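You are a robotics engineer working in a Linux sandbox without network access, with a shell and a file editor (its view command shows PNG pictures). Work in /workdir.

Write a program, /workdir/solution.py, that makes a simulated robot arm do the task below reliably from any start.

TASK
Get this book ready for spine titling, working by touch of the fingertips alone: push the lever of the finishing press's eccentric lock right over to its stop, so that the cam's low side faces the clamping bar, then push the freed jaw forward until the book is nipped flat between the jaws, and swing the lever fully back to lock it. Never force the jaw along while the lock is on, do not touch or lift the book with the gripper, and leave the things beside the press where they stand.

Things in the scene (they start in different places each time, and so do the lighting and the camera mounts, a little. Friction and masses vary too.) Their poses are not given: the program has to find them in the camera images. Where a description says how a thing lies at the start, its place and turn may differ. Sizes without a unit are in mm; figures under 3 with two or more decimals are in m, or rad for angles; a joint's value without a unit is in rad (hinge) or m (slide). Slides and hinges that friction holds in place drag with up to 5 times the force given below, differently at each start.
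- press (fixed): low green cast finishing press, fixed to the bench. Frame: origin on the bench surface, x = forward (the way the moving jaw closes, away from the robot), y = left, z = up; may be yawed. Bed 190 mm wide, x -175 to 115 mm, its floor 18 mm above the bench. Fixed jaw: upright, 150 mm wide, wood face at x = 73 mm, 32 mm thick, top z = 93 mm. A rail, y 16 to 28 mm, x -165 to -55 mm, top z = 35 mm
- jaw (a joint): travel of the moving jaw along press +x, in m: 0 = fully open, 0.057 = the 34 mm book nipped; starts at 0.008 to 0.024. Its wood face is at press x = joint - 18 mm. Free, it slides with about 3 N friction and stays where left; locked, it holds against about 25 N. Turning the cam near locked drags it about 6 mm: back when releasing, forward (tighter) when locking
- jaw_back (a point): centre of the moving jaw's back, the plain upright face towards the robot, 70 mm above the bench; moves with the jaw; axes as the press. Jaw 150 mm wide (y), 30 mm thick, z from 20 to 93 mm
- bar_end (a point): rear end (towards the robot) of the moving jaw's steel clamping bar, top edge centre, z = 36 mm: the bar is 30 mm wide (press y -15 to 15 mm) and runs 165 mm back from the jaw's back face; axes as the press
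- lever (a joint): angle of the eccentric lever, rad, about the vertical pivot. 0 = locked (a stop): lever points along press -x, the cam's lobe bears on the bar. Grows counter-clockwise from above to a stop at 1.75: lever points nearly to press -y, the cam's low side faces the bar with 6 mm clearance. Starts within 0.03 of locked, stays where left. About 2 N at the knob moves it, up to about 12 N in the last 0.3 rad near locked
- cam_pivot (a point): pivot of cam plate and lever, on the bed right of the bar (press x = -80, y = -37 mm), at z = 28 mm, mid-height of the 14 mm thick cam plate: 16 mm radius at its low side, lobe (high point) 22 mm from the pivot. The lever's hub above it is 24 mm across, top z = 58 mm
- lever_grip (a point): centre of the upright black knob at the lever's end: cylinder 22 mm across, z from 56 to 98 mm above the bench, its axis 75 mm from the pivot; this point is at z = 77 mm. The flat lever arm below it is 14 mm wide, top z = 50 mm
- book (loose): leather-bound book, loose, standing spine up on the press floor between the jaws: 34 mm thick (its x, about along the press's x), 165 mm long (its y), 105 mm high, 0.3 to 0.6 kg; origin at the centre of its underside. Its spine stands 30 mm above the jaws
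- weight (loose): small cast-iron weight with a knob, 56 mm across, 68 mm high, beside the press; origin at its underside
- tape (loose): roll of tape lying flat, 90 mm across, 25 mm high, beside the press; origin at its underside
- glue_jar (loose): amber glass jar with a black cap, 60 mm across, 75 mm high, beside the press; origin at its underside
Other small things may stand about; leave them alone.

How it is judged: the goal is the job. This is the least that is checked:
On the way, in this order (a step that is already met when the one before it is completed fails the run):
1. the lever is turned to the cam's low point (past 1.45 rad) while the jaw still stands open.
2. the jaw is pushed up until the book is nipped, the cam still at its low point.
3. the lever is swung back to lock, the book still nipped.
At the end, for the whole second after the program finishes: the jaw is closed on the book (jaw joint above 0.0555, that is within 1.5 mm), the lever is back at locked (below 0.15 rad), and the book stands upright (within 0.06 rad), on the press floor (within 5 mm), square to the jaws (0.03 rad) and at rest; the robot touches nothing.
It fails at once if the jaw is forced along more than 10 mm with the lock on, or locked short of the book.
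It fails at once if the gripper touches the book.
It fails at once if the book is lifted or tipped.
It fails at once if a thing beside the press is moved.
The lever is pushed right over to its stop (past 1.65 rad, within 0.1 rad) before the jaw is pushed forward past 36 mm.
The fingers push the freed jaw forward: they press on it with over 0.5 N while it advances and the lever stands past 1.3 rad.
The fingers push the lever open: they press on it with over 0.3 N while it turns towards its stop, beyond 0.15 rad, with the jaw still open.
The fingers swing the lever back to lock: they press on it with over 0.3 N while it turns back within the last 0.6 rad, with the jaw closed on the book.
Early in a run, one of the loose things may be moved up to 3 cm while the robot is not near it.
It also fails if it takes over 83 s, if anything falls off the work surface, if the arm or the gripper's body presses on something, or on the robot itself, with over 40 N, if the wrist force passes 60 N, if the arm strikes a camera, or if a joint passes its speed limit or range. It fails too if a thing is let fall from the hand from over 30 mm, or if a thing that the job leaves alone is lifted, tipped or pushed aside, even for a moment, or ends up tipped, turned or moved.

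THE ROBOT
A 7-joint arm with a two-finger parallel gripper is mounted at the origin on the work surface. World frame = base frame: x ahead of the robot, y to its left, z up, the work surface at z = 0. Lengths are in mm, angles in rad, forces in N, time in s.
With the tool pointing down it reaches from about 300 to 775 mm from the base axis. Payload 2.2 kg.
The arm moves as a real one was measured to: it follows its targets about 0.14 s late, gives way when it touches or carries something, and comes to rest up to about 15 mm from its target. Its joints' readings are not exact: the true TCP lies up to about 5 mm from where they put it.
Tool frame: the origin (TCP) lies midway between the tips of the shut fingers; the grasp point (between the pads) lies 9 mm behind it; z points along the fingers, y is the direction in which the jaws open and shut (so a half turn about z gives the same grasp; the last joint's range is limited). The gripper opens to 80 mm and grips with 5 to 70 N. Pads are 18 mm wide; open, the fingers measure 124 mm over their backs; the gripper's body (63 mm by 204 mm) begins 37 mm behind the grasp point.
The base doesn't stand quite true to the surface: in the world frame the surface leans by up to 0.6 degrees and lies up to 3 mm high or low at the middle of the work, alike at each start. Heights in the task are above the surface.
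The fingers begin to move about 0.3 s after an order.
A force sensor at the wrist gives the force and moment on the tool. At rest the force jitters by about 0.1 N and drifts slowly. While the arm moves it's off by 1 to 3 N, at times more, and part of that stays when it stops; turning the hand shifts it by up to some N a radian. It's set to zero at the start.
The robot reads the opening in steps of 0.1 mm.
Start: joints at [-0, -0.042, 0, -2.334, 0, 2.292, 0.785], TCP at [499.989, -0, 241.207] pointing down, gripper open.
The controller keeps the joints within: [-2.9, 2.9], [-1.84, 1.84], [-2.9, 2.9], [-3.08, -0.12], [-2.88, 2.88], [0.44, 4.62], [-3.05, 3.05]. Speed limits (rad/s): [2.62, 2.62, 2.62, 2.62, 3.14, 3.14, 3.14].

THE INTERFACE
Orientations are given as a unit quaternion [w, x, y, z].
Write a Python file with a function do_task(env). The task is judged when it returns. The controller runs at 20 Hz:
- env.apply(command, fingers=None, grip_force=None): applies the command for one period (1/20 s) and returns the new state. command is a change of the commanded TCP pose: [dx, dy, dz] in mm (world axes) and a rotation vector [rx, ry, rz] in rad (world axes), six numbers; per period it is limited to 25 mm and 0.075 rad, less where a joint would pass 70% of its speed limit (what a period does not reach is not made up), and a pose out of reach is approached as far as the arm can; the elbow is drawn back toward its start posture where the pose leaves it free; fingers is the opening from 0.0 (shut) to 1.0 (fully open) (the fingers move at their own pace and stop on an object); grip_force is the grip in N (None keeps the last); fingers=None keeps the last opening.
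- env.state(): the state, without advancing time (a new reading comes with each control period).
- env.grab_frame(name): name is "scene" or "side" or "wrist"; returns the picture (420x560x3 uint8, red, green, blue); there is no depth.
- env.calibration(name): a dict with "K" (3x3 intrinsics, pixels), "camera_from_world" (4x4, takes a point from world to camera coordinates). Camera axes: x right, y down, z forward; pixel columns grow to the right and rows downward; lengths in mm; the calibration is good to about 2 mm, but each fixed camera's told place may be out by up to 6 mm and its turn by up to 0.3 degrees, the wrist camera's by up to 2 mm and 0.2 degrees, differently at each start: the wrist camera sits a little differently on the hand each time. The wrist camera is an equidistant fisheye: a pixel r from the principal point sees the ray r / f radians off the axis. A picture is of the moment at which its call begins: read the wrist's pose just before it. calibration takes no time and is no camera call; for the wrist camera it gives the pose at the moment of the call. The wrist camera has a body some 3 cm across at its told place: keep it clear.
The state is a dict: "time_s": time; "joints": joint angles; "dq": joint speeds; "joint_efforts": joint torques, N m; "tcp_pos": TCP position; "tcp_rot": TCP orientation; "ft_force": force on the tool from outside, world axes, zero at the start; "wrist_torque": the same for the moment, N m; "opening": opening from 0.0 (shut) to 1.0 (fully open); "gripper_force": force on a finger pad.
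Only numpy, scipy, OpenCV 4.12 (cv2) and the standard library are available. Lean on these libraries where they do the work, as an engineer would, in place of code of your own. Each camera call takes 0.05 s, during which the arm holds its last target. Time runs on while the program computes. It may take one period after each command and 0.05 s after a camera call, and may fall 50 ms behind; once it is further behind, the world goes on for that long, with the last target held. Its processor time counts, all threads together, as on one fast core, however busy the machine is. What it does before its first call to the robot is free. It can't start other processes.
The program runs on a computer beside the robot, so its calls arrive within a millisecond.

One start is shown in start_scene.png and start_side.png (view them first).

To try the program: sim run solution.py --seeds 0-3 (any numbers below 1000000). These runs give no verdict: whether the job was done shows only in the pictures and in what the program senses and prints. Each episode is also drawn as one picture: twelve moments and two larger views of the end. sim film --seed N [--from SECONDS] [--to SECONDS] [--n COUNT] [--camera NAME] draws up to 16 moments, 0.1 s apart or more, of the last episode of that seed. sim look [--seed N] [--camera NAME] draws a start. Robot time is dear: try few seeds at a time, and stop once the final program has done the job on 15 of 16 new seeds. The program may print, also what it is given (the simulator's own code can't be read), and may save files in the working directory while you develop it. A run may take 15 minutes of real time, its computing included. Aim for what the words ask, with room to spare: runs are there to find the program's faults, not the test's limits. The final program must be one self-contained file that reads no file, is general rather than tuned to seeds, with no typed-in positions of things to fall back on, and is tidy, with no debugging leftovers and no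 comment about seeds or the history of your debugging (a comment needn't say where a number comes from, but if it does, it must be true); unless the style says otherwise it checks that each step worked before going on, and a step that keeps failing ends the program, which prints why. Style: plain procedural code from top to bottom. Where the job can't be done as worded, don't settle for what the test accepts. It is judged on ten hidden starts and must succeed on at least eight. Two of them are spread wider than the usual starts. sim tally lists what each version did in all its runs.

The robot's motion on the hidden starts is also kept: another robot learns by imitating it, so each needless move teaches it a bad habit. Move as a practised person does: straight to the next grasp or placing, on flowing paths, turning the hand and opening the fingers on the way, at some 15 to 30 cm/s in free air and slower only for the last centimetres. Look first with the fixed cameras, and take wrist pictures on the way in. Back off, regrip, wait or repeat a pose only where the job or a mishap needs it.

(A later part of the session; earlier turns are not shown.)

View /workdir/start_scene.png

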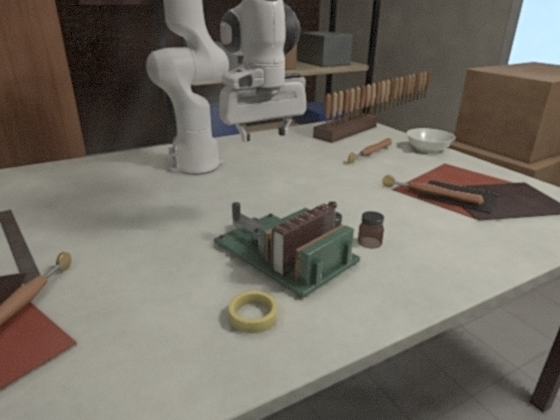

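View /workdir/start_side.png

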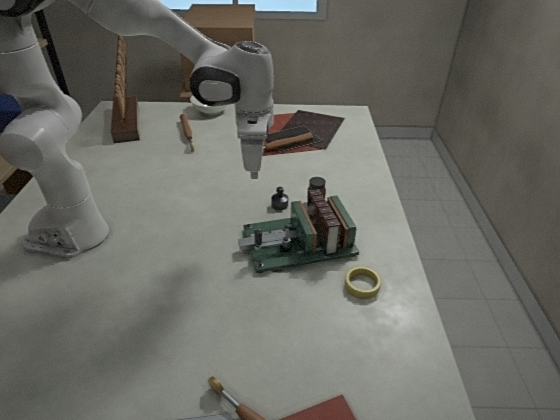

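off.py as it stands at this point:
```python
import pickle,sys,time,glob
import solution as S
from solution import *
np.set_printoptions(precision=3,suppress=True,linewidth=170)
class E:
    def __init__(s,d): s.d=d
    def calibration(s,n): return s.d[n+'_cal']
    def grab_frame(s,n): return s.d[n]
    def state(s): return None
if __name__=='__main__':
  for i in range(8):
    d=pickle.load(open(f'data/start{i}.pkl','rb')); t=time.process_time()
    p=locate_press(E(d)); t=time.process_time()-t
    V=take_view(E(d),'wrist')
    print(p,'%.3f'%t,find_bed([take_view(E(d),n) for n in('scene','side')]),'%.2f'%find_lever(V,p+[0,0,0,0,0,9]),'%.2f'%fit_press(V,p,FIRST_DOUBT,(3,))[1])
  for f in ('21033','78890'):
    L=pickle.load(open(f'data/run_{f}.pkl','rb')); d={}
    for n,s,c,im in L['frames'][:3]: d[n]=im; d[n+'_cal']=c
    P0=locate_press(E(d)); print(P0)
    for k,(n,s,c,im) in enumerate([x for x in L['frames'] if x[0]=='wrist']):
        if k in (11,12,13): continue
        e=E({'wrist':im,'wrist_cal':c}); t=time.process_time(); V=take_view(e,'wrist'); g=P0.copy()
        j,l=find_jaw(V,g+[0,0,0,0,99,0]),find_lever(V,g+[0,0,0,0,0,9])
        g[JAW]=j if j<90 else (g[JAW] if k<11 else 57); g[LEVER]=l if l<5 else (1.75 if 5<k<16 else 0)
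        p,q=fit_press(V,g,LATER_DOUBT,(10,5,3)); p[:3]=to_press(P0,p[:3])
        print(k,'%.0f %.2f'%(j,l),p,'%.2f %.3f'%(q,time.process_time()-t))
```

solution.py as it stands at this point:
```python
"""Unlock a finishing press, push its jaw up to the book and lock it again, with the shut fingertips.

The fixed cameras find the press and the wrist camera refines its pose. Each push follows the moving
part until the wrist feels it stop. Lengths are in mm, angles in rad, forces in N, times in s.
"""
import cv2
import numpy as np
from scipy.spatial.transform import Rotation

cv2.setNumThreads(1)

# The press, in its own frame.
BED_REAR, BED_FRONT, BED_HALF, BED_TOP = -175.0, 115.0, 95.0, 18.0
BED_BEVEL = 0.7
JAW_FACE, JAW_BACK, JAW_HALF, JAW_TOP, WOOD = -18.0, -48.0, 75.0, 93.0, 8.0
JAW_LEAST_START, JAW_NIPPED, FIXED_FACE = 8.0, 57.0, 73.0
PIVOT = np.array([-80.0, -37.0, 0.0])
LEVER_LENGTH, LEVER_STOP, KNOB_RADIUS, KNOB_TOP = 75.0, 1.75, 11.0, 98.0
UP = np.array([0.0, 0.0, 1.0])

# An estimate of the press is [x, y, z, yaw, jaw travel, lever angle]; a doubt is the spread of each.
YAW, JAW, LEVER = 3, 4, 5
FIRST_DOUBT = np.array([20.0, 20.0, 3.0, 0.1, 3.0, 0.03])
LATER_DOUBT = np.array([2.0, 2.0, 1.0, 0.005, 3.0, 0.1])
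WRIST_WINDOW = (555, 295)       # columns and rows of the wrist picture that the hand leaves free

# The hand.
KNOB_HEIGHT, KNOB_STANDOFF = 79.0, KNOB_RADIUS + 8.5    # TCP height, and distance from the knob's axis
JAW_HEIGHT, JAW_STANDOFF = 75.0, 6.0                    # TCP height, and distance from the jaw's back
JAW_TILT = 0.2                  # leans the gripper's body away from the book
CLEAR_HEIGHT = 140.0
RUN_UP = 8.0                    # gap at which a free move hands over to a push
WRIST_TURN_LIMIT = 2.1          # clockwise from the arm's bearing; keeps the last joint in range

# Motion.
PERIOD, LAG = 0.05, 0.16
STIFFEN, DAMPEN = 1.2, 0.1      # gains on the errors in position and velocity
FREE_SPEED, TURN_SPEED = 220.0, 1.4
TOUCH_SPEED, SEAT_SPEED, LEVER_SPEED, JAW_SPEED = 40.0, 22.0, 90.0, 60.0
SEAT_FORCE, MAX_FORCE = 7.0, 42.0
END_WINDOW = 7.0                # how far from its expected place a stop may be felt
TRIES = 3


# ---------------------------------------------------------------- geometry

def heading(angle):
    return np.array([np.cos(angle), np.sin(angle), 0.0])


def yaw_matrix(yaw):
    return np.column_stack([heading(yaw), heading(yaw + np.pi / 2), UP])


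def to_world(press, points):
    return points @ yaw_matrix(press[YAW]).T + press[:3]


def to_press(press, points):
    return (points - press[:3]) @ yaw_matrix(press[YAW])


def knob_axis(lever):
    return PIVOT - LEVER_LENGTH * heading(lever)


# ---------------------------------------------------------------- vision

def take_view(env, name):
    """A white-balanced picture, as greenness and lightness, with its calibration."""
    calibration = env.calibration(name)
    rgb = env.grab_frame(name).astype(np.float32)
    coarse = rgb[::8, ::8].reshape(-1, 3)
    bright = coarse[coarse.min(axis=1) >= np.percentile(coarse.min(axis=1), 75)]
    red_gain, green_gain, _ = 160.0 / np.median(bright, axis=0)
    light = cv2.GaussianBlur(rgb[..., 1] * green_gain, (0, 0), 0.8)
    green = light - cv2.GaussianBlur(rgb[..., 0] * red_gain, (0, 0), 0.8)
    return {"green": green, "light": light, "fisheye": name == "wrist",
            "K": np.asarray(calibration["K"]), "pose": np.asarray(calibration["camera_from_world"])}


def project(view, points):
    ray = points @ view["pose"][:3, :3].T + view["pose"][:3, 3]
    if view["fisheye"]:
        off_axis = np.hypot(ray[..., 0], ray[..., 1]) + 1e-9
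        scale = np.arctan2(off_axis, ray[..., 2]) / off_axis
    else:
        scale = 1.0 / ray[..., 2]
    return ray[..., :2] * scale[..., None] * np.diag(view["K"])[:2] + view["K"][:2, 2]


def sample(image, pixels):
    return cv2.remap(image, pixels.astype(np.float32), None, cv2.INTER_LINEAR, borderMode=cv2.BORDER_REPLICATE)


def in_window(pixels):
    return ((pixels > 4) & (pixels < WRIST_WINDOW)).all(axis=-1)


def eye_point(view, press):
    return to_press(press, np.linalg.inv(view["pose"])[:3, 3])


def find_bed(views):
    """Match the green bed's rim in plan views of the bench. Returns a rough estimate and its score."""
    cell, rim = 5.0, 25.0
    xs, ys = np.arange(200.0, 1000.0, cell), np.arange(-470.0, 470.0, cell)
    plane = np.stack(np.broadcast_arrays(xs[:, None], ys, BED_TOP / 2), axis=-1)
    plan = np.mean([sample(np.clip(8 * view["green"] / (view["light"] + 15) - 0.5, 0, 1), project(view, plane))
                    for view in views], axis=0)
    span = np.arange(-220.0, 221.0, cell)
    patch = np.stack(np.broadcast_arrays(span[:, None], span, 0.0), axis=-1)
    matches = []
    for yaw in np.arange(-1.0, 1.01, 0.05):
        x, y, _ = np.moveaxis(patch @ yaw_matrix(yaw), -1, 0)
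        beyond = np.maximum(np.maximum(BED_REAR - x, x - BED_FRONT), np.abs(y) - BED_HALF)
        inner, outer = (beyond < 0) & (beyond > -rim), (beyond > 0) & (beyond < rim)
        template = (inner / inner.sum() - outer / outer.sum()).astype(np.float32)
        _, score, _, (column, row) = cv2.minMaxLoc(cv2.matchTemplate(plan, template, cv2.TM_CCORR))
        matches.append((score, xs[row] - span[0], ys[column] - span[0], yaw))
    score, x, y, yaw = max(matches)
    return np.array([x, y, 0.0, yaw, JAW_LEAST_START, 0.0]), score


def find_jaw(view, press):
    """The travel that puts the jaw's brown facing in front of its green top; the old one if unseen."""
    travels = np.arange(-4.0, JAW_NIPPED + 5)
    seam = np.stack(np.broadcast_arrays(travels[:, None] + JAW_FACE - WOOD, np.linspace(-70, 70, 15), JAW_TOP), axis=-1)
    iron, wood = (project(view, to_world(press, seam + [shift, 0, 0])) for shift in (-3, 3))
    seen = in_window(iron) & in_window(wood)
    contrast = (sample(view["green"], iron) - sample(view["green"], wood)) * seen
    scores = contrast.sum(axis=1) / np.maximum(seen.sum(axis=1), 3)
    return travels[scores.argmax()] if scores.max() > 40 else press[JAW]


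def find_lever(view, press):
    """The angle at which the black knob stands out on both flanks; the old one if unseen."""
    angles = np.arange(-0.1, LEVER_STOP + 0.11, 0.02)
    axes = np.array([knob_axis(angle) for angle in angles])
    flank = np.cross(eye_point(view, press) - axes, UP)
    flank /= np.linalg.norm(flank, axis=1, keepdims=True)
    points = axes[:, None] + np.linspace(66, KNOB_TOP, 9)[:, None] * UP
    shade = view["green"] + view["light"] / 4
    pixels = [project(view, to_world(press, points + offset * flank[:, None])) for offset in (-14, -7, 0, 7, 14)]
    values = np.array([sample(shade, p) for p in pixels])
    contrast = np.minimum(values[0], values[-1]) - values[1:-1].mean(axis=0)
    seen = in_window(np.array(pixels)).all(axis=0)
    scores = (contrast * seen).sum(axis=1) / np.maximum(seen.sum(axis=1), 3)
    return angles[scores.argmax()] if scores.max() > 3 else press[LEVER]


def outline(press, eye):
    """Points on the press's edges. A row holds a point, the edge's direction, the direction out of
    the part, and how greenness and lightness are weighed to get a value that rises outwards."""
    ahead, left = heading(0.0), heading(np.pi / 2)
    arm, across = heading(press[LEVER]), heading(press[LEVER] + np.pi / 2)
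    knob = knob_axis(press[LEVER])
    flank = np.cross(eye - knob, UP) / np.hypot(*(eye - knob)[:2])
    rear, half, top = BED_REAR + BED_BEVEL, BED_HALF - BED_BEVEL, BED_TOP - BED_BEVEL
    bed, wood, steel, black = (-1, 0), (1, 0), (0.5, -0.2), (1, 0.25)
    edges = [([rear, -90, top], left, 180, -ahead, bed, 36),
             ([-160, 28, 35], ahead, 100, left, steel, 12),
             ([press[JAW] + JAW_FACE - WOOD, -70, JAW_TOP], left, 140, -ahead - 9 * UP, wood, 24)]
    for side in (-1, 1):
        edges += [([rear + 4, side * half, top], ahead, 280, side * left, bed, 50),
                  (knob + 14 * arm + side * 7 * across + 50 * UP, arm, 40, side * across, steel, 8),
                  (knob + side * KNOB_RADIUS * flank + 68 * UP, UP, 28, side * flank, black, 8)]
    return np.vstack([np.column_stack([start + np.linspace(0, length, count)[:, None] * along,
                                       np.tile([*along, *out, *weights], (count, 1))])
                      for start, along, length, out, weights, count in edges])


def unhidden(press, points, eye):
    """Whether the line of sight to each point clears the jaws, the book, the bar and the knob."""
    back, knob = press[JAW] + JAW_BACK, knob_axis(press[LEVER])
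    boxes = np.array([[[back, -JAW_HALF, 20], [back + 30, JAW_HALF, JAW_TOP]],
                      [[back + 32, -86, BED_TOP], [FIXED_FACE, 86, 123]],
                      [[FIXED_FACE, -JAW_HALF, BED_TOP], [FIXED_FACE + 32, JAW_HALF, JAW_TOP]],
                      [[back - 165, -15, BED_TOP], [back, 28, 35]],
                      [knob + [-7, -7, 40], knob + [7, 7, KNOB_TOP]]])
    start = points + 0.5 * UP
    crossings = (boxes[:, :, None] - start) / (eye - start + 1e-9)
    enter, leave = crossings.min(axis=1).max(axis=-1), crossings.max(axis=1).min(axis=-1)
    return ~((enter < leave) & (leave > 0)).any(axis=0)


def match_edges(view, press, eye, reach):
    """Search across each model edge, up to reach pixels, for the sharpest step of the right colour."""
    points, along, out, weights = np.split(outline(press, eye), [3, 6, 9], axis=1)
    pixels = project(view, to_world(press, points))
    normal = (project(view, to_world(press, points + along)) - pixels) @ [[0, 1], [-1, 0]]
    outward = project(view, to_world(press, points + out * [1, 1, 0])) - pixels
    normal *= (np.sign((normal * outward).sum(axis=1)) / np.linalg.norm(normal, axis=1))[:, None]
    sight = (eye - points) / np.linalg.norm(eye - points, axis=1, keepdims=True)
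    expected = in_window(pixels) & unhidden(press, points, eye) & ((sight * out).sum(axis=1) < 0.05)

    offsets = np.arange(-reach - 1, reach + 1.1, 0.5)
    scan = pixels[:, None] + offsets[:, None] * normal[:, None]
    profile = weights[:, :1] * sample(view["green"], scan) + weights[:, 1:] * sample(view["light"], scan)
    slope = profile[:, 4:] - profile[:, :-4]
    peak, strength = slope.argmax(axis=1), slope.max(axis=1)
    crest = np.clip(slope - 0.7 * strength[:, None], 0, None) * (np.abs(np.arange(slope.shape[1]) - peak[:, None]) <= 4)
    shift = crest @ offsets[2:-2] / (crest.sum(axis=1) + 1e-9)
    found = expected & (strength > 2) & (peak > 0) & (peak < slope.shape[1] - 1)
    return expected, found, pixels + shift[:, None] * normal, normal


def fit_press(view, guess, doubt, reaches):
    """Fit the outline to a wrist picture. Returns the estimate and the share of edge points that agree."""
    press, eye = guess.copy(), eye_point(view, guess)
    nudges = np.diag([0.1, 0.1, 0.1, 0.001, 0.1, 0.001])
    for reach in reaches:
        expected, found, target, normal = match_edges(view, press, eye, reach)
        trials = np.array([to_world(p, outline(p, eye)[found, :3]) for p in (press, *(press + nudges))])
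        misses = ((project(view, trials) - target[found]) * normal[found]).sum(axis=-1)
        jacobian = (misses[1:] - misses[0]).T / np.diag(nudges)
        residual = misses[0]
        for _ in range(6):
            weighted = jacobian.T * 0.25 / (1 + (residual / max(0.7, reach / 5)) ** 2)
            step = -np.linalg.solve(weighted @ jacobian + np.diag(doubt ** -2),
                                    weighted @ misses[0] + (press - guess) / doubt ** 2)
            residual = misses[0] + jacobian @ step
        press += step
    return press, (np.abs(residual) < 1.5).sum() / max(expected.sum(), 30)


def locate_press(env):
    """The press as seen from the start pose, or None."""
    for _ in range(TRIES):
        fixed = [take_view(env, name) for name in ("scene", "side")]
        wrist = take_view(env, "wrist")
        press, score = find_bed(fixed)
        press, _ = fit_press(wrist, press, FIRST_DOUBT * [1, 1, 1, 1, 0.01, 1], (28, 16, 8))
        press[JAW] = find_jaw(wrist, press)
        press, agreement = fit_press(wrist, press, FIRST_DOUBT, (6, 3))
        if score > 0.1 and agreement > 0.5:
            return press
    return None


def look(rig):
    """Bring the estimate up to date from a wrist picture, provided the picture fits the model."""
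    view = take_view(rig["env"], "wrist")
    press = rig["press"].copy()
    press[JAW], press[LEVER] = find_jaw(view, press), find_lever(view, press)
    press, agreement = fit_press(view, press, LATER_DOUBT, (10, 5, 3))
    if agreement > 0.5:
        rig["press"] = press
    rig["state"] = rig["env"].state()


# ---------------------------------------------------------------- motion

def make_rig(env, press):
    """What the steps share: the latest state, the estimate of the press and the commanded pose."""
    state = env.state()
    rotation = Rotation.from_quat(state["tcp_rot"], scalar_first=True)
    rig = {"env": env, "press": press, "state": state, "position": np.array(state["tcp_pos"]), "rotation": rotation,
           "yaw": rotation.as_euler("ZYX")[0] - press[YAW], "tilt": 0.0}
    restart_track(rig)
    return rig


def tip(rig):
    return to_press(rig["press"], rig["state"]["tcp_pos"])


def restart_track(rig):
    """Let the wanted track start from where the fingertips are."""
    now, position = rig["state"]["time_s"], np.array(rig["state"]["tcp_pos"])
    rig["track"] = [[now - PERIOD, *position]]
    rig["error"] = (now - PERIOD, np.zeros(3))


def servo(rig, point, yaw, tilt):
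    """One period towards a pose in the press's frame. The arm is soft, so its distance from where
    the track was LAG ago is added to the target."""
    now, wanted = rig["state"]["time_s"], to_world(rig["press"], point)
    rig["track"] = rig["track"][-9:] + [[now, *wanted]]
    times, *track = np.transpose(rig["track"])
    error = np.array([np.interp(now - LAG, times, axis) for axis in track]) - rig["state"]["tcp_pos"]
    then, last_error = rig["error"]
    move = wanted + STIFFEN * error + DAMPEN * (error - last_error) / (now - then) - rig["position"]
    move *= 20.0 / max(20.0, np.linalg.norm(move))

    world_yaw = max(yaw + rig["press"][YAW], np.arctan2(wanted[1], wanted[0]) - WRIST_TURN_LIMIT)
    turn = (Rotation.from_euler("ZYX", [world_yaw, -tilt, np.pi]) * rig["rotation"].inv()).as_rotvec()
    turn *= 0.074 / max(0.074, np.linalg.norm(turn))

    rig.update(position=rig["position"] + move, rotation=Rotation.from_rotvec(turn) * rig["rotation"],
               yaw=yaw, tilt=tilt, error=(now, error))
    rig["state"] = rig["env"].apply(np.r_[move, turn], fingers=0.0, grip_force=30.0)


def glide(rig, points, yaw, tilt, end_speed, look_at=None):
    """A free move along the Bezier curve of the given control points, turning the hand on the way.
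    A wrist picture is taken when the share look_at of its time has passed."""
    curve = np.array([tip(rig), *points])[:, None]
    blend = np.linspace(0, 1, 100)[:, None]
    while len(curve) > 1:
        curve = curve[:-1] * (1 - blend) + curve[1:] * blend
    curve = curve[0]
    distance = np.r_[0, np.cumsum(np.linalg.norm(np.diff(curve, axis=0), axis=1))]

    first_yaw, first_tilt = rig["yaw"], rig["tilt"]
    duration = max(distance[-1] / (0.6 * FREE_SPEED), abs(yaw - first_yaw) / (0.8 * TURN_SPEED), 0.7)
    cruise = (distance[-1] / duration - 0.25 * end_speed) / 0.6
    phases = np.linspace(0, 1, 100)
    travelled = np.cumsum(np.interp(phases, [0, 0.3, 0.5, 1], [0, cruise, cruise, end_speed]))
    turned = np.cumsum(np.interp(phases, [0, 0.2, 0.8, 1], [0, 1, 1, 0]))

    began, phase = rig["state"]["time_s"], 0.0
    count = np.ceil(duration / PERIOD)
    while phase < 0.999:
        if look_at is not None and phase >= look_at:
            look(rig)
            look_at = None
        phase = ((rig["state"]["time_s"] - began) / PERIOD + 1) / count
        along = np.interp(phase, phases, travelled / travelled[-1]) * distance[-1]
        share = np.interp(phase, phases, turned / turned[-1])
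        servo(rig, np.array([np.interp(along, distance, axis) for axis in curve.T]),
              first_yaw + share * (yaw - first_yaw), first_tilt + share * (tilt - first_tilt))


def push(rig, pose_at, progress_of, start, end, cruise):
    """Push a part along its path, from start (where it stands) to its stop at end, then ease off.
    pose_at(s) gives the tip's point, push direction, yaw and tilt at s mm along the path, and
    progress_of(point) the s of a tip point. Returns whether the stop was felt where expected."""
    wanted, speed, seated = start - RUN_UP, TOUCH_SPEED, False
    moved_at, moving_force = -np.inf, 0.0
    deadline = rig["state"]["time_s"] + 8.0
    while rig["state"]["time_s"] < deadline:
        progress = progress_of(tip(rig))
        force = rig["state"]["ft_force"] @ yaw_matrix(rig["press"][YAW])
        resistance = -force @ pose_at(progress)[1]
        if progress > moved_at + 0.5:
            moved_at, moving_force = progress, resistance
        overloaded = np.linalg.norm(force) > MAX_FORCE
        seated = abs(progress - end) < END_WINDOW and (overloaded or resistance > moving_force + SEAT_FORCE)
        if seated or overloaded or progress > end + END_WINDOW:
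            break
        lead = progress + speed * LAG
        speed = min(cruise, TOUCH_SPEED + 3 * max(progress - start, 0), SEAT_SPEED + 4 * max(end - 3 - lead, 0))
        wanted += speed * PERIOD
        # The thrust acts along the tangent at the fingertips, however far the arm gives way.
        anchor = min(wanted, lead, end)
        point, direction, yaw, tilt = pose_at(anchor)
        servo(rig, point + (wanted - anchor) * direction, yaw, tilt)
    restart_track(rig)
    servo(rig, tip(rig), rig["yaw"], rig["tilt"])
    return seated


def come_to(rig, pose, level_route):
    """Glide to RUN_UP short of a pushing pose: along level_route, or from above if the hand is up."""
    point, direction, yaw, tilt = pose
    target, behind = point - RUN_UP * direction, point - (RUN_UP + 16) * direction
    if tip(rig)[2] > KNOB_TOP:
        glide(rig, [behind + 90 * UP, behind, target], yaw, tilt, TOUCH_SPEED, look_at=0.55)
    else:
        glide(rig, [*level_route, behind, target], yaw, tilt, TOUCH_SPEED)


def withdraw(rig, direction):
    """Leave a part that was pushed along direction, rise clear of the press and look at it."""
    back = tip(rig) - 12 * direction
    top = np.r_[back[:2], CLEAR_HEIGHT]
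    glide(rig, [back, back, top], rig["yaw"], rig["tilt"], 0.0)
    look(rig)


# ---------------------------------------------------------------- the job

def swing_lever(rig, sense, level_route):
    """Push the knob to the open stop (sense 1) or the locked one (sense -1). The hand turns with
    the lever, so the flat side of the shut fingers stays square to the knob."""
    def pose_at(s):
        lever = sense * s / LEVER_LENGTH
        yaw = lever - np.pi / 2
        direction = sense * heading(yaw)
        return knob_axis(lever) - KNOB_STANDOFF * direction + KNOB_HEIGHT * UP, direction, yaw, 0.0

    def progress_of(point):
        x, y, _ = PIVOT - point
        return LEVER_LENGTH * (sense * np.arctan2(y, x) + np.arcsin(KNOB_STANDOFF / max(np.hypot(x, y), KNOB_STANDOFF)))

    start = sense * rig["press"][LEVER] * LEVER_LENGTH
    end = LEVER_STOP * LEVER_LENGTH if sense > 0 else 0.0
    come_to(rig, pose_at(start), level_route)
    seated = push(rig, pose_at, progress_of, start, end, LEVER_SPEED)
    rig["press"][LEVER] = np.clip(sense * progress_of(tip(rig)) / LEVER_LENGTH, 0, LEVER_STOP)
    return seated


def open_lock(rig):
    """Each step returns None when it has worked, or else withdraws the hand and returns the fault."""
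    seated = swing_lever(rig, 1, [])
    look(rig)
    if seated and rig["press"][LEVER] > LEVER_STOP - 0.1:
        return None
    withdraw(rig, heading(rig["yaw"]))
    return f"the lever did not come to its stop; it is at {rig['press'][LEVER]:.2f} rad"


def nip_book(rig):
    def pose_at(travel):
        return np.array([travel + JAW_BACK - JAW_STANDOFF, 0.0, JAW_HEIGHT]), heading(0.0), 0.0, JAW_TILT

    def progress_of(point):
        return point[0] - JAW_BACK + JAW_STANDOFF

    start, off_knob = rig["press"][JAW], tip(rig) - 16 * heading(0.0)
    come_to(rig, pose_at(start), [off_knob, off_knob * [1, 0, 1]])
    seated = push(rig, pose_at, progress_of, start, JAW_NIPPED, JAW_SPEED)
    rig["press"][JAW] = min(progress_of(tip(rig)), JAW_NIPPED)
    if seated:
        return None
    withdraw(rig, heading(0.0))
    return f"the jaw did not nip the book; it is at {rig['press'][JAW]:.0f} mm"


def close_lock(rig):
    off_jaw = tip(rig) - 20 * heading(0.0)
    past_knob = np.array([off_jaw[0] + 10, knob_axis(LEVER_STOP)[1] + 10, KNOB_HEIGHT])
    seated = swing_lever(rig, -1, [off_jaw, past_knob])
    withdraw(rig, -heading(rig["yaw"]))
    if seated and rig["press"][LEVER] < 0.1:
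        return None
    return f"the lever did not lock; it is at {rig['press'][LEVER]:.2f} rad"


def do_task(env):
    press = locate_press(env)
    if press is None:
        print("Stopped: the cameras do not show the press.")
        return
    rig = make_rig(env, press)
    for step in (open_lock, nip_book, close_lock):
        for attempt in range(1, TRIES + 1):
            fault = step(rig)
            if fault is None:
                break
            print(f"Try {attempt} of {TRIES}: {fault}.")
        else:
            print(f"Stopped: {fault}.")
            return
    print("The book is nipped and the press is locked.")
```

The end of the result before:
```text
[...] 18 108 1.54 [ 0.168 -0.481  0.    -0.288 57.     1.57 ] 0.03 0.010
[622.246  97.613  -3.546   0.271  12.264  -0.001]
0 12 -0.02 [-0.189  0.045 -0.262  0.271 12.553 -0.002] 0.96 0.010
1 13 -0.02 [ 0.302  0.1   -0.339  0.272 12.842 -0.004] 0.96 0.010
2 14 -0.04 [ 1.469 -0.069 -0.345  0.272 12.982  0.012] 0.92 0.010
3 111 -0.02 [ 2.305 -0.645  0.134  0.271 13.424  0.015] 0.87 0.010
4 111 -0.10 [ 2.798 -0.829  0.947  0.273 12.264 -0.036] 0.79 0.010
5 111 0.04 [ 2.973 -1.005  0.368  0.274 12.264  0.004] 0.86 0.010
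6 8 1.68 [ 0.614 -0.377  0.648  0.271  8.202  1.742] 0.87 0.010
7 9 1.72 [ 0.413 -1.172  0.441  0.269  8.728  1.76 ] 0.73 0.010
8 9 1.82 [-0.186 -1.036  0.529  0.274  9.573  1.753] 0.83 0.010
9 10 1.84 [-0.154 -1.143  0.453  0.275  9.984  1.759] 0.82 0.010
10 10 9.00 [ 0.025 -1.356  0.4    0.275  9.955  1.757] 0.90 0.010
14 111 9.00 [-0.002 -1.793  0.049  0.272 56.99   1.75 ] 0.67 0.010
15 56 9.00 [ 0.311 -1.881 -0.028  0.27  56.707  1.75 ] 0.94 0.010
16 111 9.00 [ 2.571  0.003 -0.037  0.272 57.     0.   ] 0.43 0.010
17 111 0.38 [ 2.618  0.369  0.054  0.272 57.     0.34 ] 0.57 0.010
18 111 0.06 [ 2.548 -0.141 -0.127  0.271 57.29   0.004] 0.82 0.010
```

```bash
cd /workdir; python3 - <<'E'
s=open('solution.py').read()
def rep(a,b):
    global s
    assert s.count(a)==1,a
    s=s.replace(a,b)
rep("FIRST_DOUBT = np.array([20.0, 20.0, 3.0, 0.1, 3.0, 0.03])","FIRST_DOUBT = np.array([20.0, 20.0, 3.0, 0.1, 20.0, 0.03])")
rep('''        press, score = find_bed(fixed)
        press, _ = fit_press(wrist, press, FIRST_DOUBT * [1, 1, 1, 1, 0.01, 1], (28, 16, 8))
        press[JAW] = find_jaw(wrist, press)
''','''        press, score = find_bed(fixed)
        press[:JAW] = fit_press(wrist, press, FIRST_DOUBT, (28, 16, 8))[0][:JAW]
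        press[JAW] = find_jaw(wrist, press)
''')
rep('''def look(rig):
    """Bring the estimate up to date from a wrist picture, provided the picture fits the model."""
    view = take_view(rig["env"], "wrist")
    press = rig["press"].copy()
    press[JAW], press[LEVER] = find_jaw(view, press), find_lever(view, press)
''','''def look(rig, lever_lost=False):
    """Bring the estimate up to date from a wrist picture, provided the picture fits the model."""
    view = take_view(rig["env"], "wrist")
    press = rig["press"].copy()
    press[JAW] = find_jaw(view, press)
    if lever_lost:
        press[LEVER] = find_lever(view, press)
''')
rep("STIFFEN, DAMPEN = 1.2, 0.1 ","STIFFEN, DAMPEN = 1.0, 0.12")
rep('''    glide(rig, [back, back, top], rig["yaw"], rig["tilt"], 0.0)
    look(rig)
''','''    glide(rig, [back, back, top], rig["yaw"], rig["tilt"], 0.0)
    look(rig)


def survey(rig):
    """After a fault: go to where the wrist camera has the whole lever and the jaw in sight."""
    glide(rig, [SURVEY_POINT], -np.pi / 4, 0.0, 0.0)
    look(rig, lever_lost=True)
''')
rep("CLEAR_HEIGHT = 140.0\n","CLEAR_HEIGHT = 140.0\nSURVEY_POINT = np.array([-110.0, 0.0, 200.0])\n")
rep('''            print(f"Try {attempt} of {TRIES}: {fault}.")
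''','''            print(f"Try {attempt} of {TRIES}: {fault}.")
            survey(rig)
''')
open('solution.py','w').write(s)
s=open('off.py').read()
rep("g[LEVER]=l if l<5 else (1.75 if 5<k<16 else 0)","g[LEVER]=(1.75 if 5<k<16 else 0.02)")
open('off.py','w').write(s)
E
python3 off.py
```

```text
[593.368  61.757  -3.418  -0.288  20.485   0.013] 0.073 (array([595. ,  65. ,   0. ,  -0.3,   8. ,   0. ]), 0.2559179961681366) 0.04 0.88
[621.866  97.612  -4.2     0.271  12.834  -0.002] 0.065 (array([630. ,  95. ,   0. ,   0.3,   8. ,   0. ]), 0.32952937483787537) -0.02 0.96
[637.288 -74.196  -3.611  -0.245  16.967   0.002] 0.063 (array([645.  , -70.  ,   0.  ,  -0.25,   8.  ,   0.  ]), 0.26400893926620483) 0.00 0.93
[615.862 -72.006  -2.034   0.051   9.297   0.   ] 0.064 (array([625., -75.,   0.,   0.,   8.,   0.]), 0.5019589066505432) 0.00 0.93
[635.946   0.81   -6.408  -0.249   8.      0.001] 0.065 (array([635.  ,   5.  ,   0.  ,  -0.25,   8.  ,   0.  ]), 0.3503718376159668) 0.02 0.78
[633.066  55.751  -5.785  -0.129   8.466  -0.005] 0.064 (array([635.  ,  60.  ,   0.  ,  -0.15,   8.  ,   0.  ]), 0.4519349932670593) -0.04 0.93
[626.108  72.76   -4.022  -0.074   8.      0.008] 0.065 (array([635.  ,  80.  ,   0.  ,  -0.05,   8.  ,   0.  ]), 0.39205029606819153) -0.02 0.79
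[624.535  85.352  -4.61   -0.163  13.137   0.008] 0.063 (array([625.  ,  95.  ,   0.  ,  -0.15,   8.  ,   0.  ]), 0.3590925335884094) -0.02 0.93
[593.368  61.757  -3.418  -0.288  20.485   0.013]
0 21 0.04 [-0.068  0.01  -0.041 -0.288 20.55   0.019] 0.90 0.012
1 21 0.04 [ 0.417  0.466 -0.293 -0.288 20.413  0.013] 0.89 0.010
2 22 -0.02 [ 1.113  1.007 -0.194 -0.288 20.481  0.011] 0.89 0.010
3 119 -0.04 [ 1.806  1.379  0.182 -0.288 21.039  0.038] 0.90 0.010
4 119 -0.08 [ 2.226  1.65   0.644 -0.288 20.485  0.03 ] 0.80 0.010
5 119 -0.02 [ 2.077  1.789 -0.225 -0.287 20.485  0.006] 0.85 0.010
6 17 1.80 [ 0.727  0.768  0.787 -0.288 17.102  1.768] 0.93 0.010
7 18 1.68 [-0.188 -0.068  0.893 -0.291 18.134  1.74 ] 0.77 0.010
8 18 1.80 [ 1.169  0.251  0.372 -0.285 17.077  1.741] 0.80 0.010
9 19 1.76 [ 0.442 -0.015  0.508 -0.285 18.305  1.756] 0.79 0.009
10 19 9.01 [ 0.065 -0.214  0.502 -0.286 19.137  1.75 ] 1.00 0.009
14 119 9.01 [-0.001 -0.539  0.009 -0.289 57.     1.75 ] 0.80 0.010
15 57 9.01 [ 0.183 -0.455  0.122 -0.289 57.413  1.75 ] 0.92 0.010
16 119 9.01 [ 1.411  0.001 -0.019 -0.287 57.     0.02 ] 0.43 0.010
17 119 1.78 [ 1.471  0.001 -0.019 -0.287 57.     0.02 ] 0.43 0.010
18 119 -0.06 [ 1.779  0.733 -0.016 -0.287 56.631  0.03 ] 0.72 0.010
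[621.866  97.612  -4.2     0.271  12.834  -0.002]
0 13 -0.02 [-0.019  0.015 -0.055  0.271 12.867 -0.001] 0.96 0.010
1 14 -0.02 [ 0.552  0.062 -0.052  0.271 13.092 -0.003] 0.96 0.010
2 15 -0.04 [ 1.754 -0.12   0.048  0.272 13.231  0.014] 0.92 0.011
3 112 -0.02 [ 2.598 -0.696  0.553  0.271 13.755  0.016] 0.87 0.010
4 112 -0.10 [ 2.978 -0.928  1.061  0.273 12.834  0.01 ] 0.86 0.010
5 112 0.06 [ 3.386 -1.169  0.521  0.274 12.834 -0.001] 0.85 0.010
6 9 1.68 [ 0.277 -0.609  0.536  0.271  8.794  1.749] 0.70 0.010
7 9 1.72 [ 0.345 -1.319  0.192  0.269  9.079  1.757] 0.68 0.010
8 10 1.82 [-0.202 -0.897  0.818  0.274  9.963  1.76 ] 0.81 0.010
9 10 1.86 [ 0.016 -0.851  0.44   0.275 10.186  1.763] 0.73 0.010
10 10 9.00 [ 0.147 -1.065  0.307  0.275 10.159  1.762] 0.81 0.010
14 112 9.00 [ 0.061 -1.95   0.118  0.272 57.132  1.75 ] 0.67 0.010
15 57 9.00 [ 0.086 -1.953 -0.016  0.27  57.201  1.75 ] 0.94 0.010
16 112 9.00 [ 2.901  0.003 -0.041  0.272 57.     0.02 ] 0.43 0.011
17 112 0.32 [ 2.921  0.002 -0.043  0.272 57.     0.02 ] 0.47 0.010
18 112 0.26 [ 2.902 -0.183 -0.035  0.271 57.954 -0.002] 0.82 0.010
```

```bash
cd /workdir; python3 - <<'E'
s=open('solution.py').read()
def rep(a,b):
    global s
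    assert s.count(a)==1,a
    s=s.replace(a,b)
rep('''    contrast = (sample(view["green"], iron) - sample(view["green"], wood)) * seen
    scores = contrast.sum(axis=1) / np.maximum(seen.sum(axis=1), 3)
    return travels[scores.argmax()] if scores.max() > 40 else press[JAW]
''','''    contrast = np.minimum(sample(view["green"], iron), -sample(view["green"], wood))
    scores = (contrast * seen).sum(axis=1) / np.maximum(seen.sum(axis=1), 3)
    print('      jawscore %.1f  2nd %.1f'%(scores.max(), scores[np.abs(travels-travels[scores.argmax()])>8].max()),end='  ')
    return travels[scores.argmax()] if scores.max() > 10 else press[JAW]
''')
rep('''    return np.vstack([np.column_stack([start''','''    for out in map(heading, np.linspace(0, 2 * np.pi, 24, endpoint=False)):
        edges.append((knob + KNOB_RADIUS * out + (KNOB_TOP - 1) * UP, np.cross(out, UP), 0, out, black, 1))
    return np.vstack([np.column_stack([start''')
open('solution.py','w').write(s)
E
python3 off.py
```

```text
      jawscore 19.3  2nd 1.9  [593.714  61.659  -3.486  -0.288  20.121   0.015] 0.164 (array([595. ,  65. ,   0. ,  -0.3,   8. ,   0. ]), 0.2559179961681366) 0.04 0.90
      jawscore 19.5  2nd 1.4  [622.012  97.723  -4.333   0.272  12.688   0.003] 0.097 (array([630. ,  95. ,   0. ,   0.3,   8. ,   0. ]), 0.32952937483787537) -0.02 0.97
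      jawscore 19.1  2nd 0.0  [637.412 -74.203  -3.642  -0.245  16.847   0.   ] 0.095 (array([645.  , -70.  ,   0.  ,  -0.25,   8.  ,   0.  ]), 0.26400893926620483) 0.00 0.92
      jawscore 21.5  2nd 0.0  [615.97  -71.969  -2.088   0.051   9.189  -0.003] 0.097 (array([625., -75.,   0.,   0.,   8.,   0.]), 0.5019589066505432) 0.00 0.92
      jawscore 17.3  2nd 1.8  [636.138   0.759  -6.577  -0.249  17.352  -0.   ] 0.096 (array([635.  ,   5.  ,   0.  ,  -0.25,   8.  ,   0.  ]), 0.3503718376159668) 0.02 0.93
      jawscore 19.5  2nd 1.8  [633.289  55.767  -5.817  -0.129   8.249  -0.006] 0.097 (array([635.  ,  60.  ,   0.  ,  -0.15,   8.  ,   0.  ]), 0.4519349932670593) -0.04 0.92
      jawscore 17.7  2nd 0.9  [626.415  72.832  -4.082  -0.073  23.778   0.015] 0.097 (array([635.  ,  80.  ,   0.  ,  -0.05,   8.  ,   0.  ]), 0.39205029606819153) -0.02 0.91
      jawscore 17.9  2nd 0.8  [624.759  85.36   -4.744  -0.163  12.925   0.018] 0.096 (array([625.  ,  95.  ,   0.  ,  -0.15,   8.  ,   0.  ]), 0.3590925335884094) -0.02 0.92
      jawscore 19.3  2nd 1.9  [593.714  61.659  -3.486  -0.288  20.121   0.015]
      jawscore 19.2  2nd 2.0  0 19 0.04 [ 0.023  0.021  0.001 -0.288 20.08   0.025] 0.90 0.031
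      jawscore 20.6  2nd 1.7  1 20 0.04 [ 0.37   0.49  -0.295 -0.288 20.112  0.016] 0.88 0.031
      jawscore 20.2  2nd -7.3  2 20 -0.02 [ 1.057  1.011 -0.167 -0.288 20.182  0.019] 0.89 0.030
      jawscore 13.6  2nd 0.0  3 22 -0.04 [ 1.393  1.419  0.186 -0.288 21.202  0.04 ] 0.86 0.030
      jawscore 0.0  2nd 0.0  4 119 -0.08 [ 1.769  1.656  0.627 -0.288 20.121  0.034] 0.77 0.029
      jawscore 0.0  2nd 0.0  5 119 -0.02 [ 1.684  1.778 -0.29  -0.287 20.121  0.004] 0.83 0.030
      jawscore 22.9  2nd 0.0  6 17 1.80 [ 0.472  0.782  0.837 -0.288 16.996  1.765] 0.93 0.030
      jawscore 23.6  2nd 0.0  7 17 1.68 [-0.203 -0.077  0.928 -0.291 17.806  1.721] 0.77 0.030
      jawscore 22.2  2nd 0.0  8 18 1.80 [ 1.155  0.236  0.443 -0.285 16.731  1.735] 0.82 0.030
      jawscore 21.1  2nd 0.1  9 18 1.76 [ 0.803 -0.037  0.587 -0.285 17.576  1.746] 0.78 0.030
      jawscore 16.7  2nd 0.5  10 19 9.02 [-0.045 -0.149  0.572 -0.286 18.889  1.75 ] 1.00 0.030
      jawscore 8.9  2nd 0.0  14 119 9.02 [-0.001 -0.54   0.009 -0.289 57.     1.75 ] 0.80 0.029
      jawscore 19.5  2nd 0.0  15 57 9.02 [ 0.064 -0.487  0.124 -0.288 57.144  1.75 ] 0.92 0.030
      jawscore 0.0  2nd 0.0  16 119 9.02 [ 1.058  0.    -0.014 -0.287 57.     0.02 ] 0.43 0.030
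      jawscore 0.0  2nd 0.0  17 119 1.76 [ 1.122  0.    -0.014 -0.287 57.     0.02 ] 0.43 0.029
      jawscore 15.8  2nd -15.5  18 58 -0.06 [ 1.404  1.565 -0.125 -0.288 56.985  0.066] 0.72 0.029
      jawscore 19.5  2nd 1.4  [622.012  97.723  -4.333   0.272  12.688   0.003]
      jawscore 19.8  2nd 1.4  0 12 -0.02 [ 0.026  0.002  0.004  0.272 12.657  0.004] 0.97 0.029
      jawscore 21.1  2nd 1.1  1 13 -0.02 [ 0.476  0.061  0.028  0.272 12.997  0.014] 0.88 0.029
      jawscore 20.7  2nd -10.5  2 14 -0.04 [ 1.677 -0.137  0.162  0.272 13.137  0.017] 0.89 0.030
      jawscore 10.0  2nd 0.0  3 112 -0.02 [ 2.446 -0.734  0.63   0.271 13.769  0.016] 0.85 0.029
      jawscore 0.0  2nd 0.0  4 112 -0.10 [ 2.745 -0.984  0.919  0.273 12.688  0.008] 0.81 0.029
      jawscore 0.0  2nd 0.0  5 112 0.06 [ 3.075 -1.224  0.386  0.274 12.688 -0.004] 0.82 0.029
      jawscore 21.1  2nd 0.0  6 9 1.66 [ 0.065 -0.69   0.469  0.272  8.766  1.747] 0.70 0.030
      jawscore 21.4  2nd 0.0  7 9 1.72 [ 0.155 -1.379 -0.001  0.27   9.059  1.751] 0.70 0.031
      jawscore 19.7  2nd 1.1  8 10 1.82 [-0.356 -0.837  0.782  0.275  9.946  1.76 ] 0.80 0.029
      jawscore 18.9  2nd 2.3  9 10 1.84 [-0.12  -0.843  0.454  0.275 10.151  1.763] 0.73 0.029
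      jawscore 17.3  2nd 2.0  10 10 9.00 [ 0.087 -0.97   0.282  0.275 10.041  1.761] 0.81 0.030
      jawscore 10.4  2nd 0.0  14 55 9.00 [ 0.599 -2.07   0.074  0.273 56.339  1.75 ] 0.67 0.029
      jawscore 19.1  2nd 0.0  15 57 9.00 [ 0.016 -2.036 -0.012  0.27  57.045  1.75 ] 0.94 0.029
      jawscore 0.0  2nd 0.0  16 112 9.00 [ 2.704  0.003 -0.038  0.273 57.     0.02 ] 0.43 0.029
      jawscore 0.0  2nd 0.0  17 112 0.32 [ 2.725  0.002 -0.04   0.272 57.     0.02 ] 0.47 0.030
      jawscore 15.3  2nd -17.7  18 61 0.06 [ 2.631  0.162 -0.473  0.271 59.044  0.002] 0.79 0.029
```

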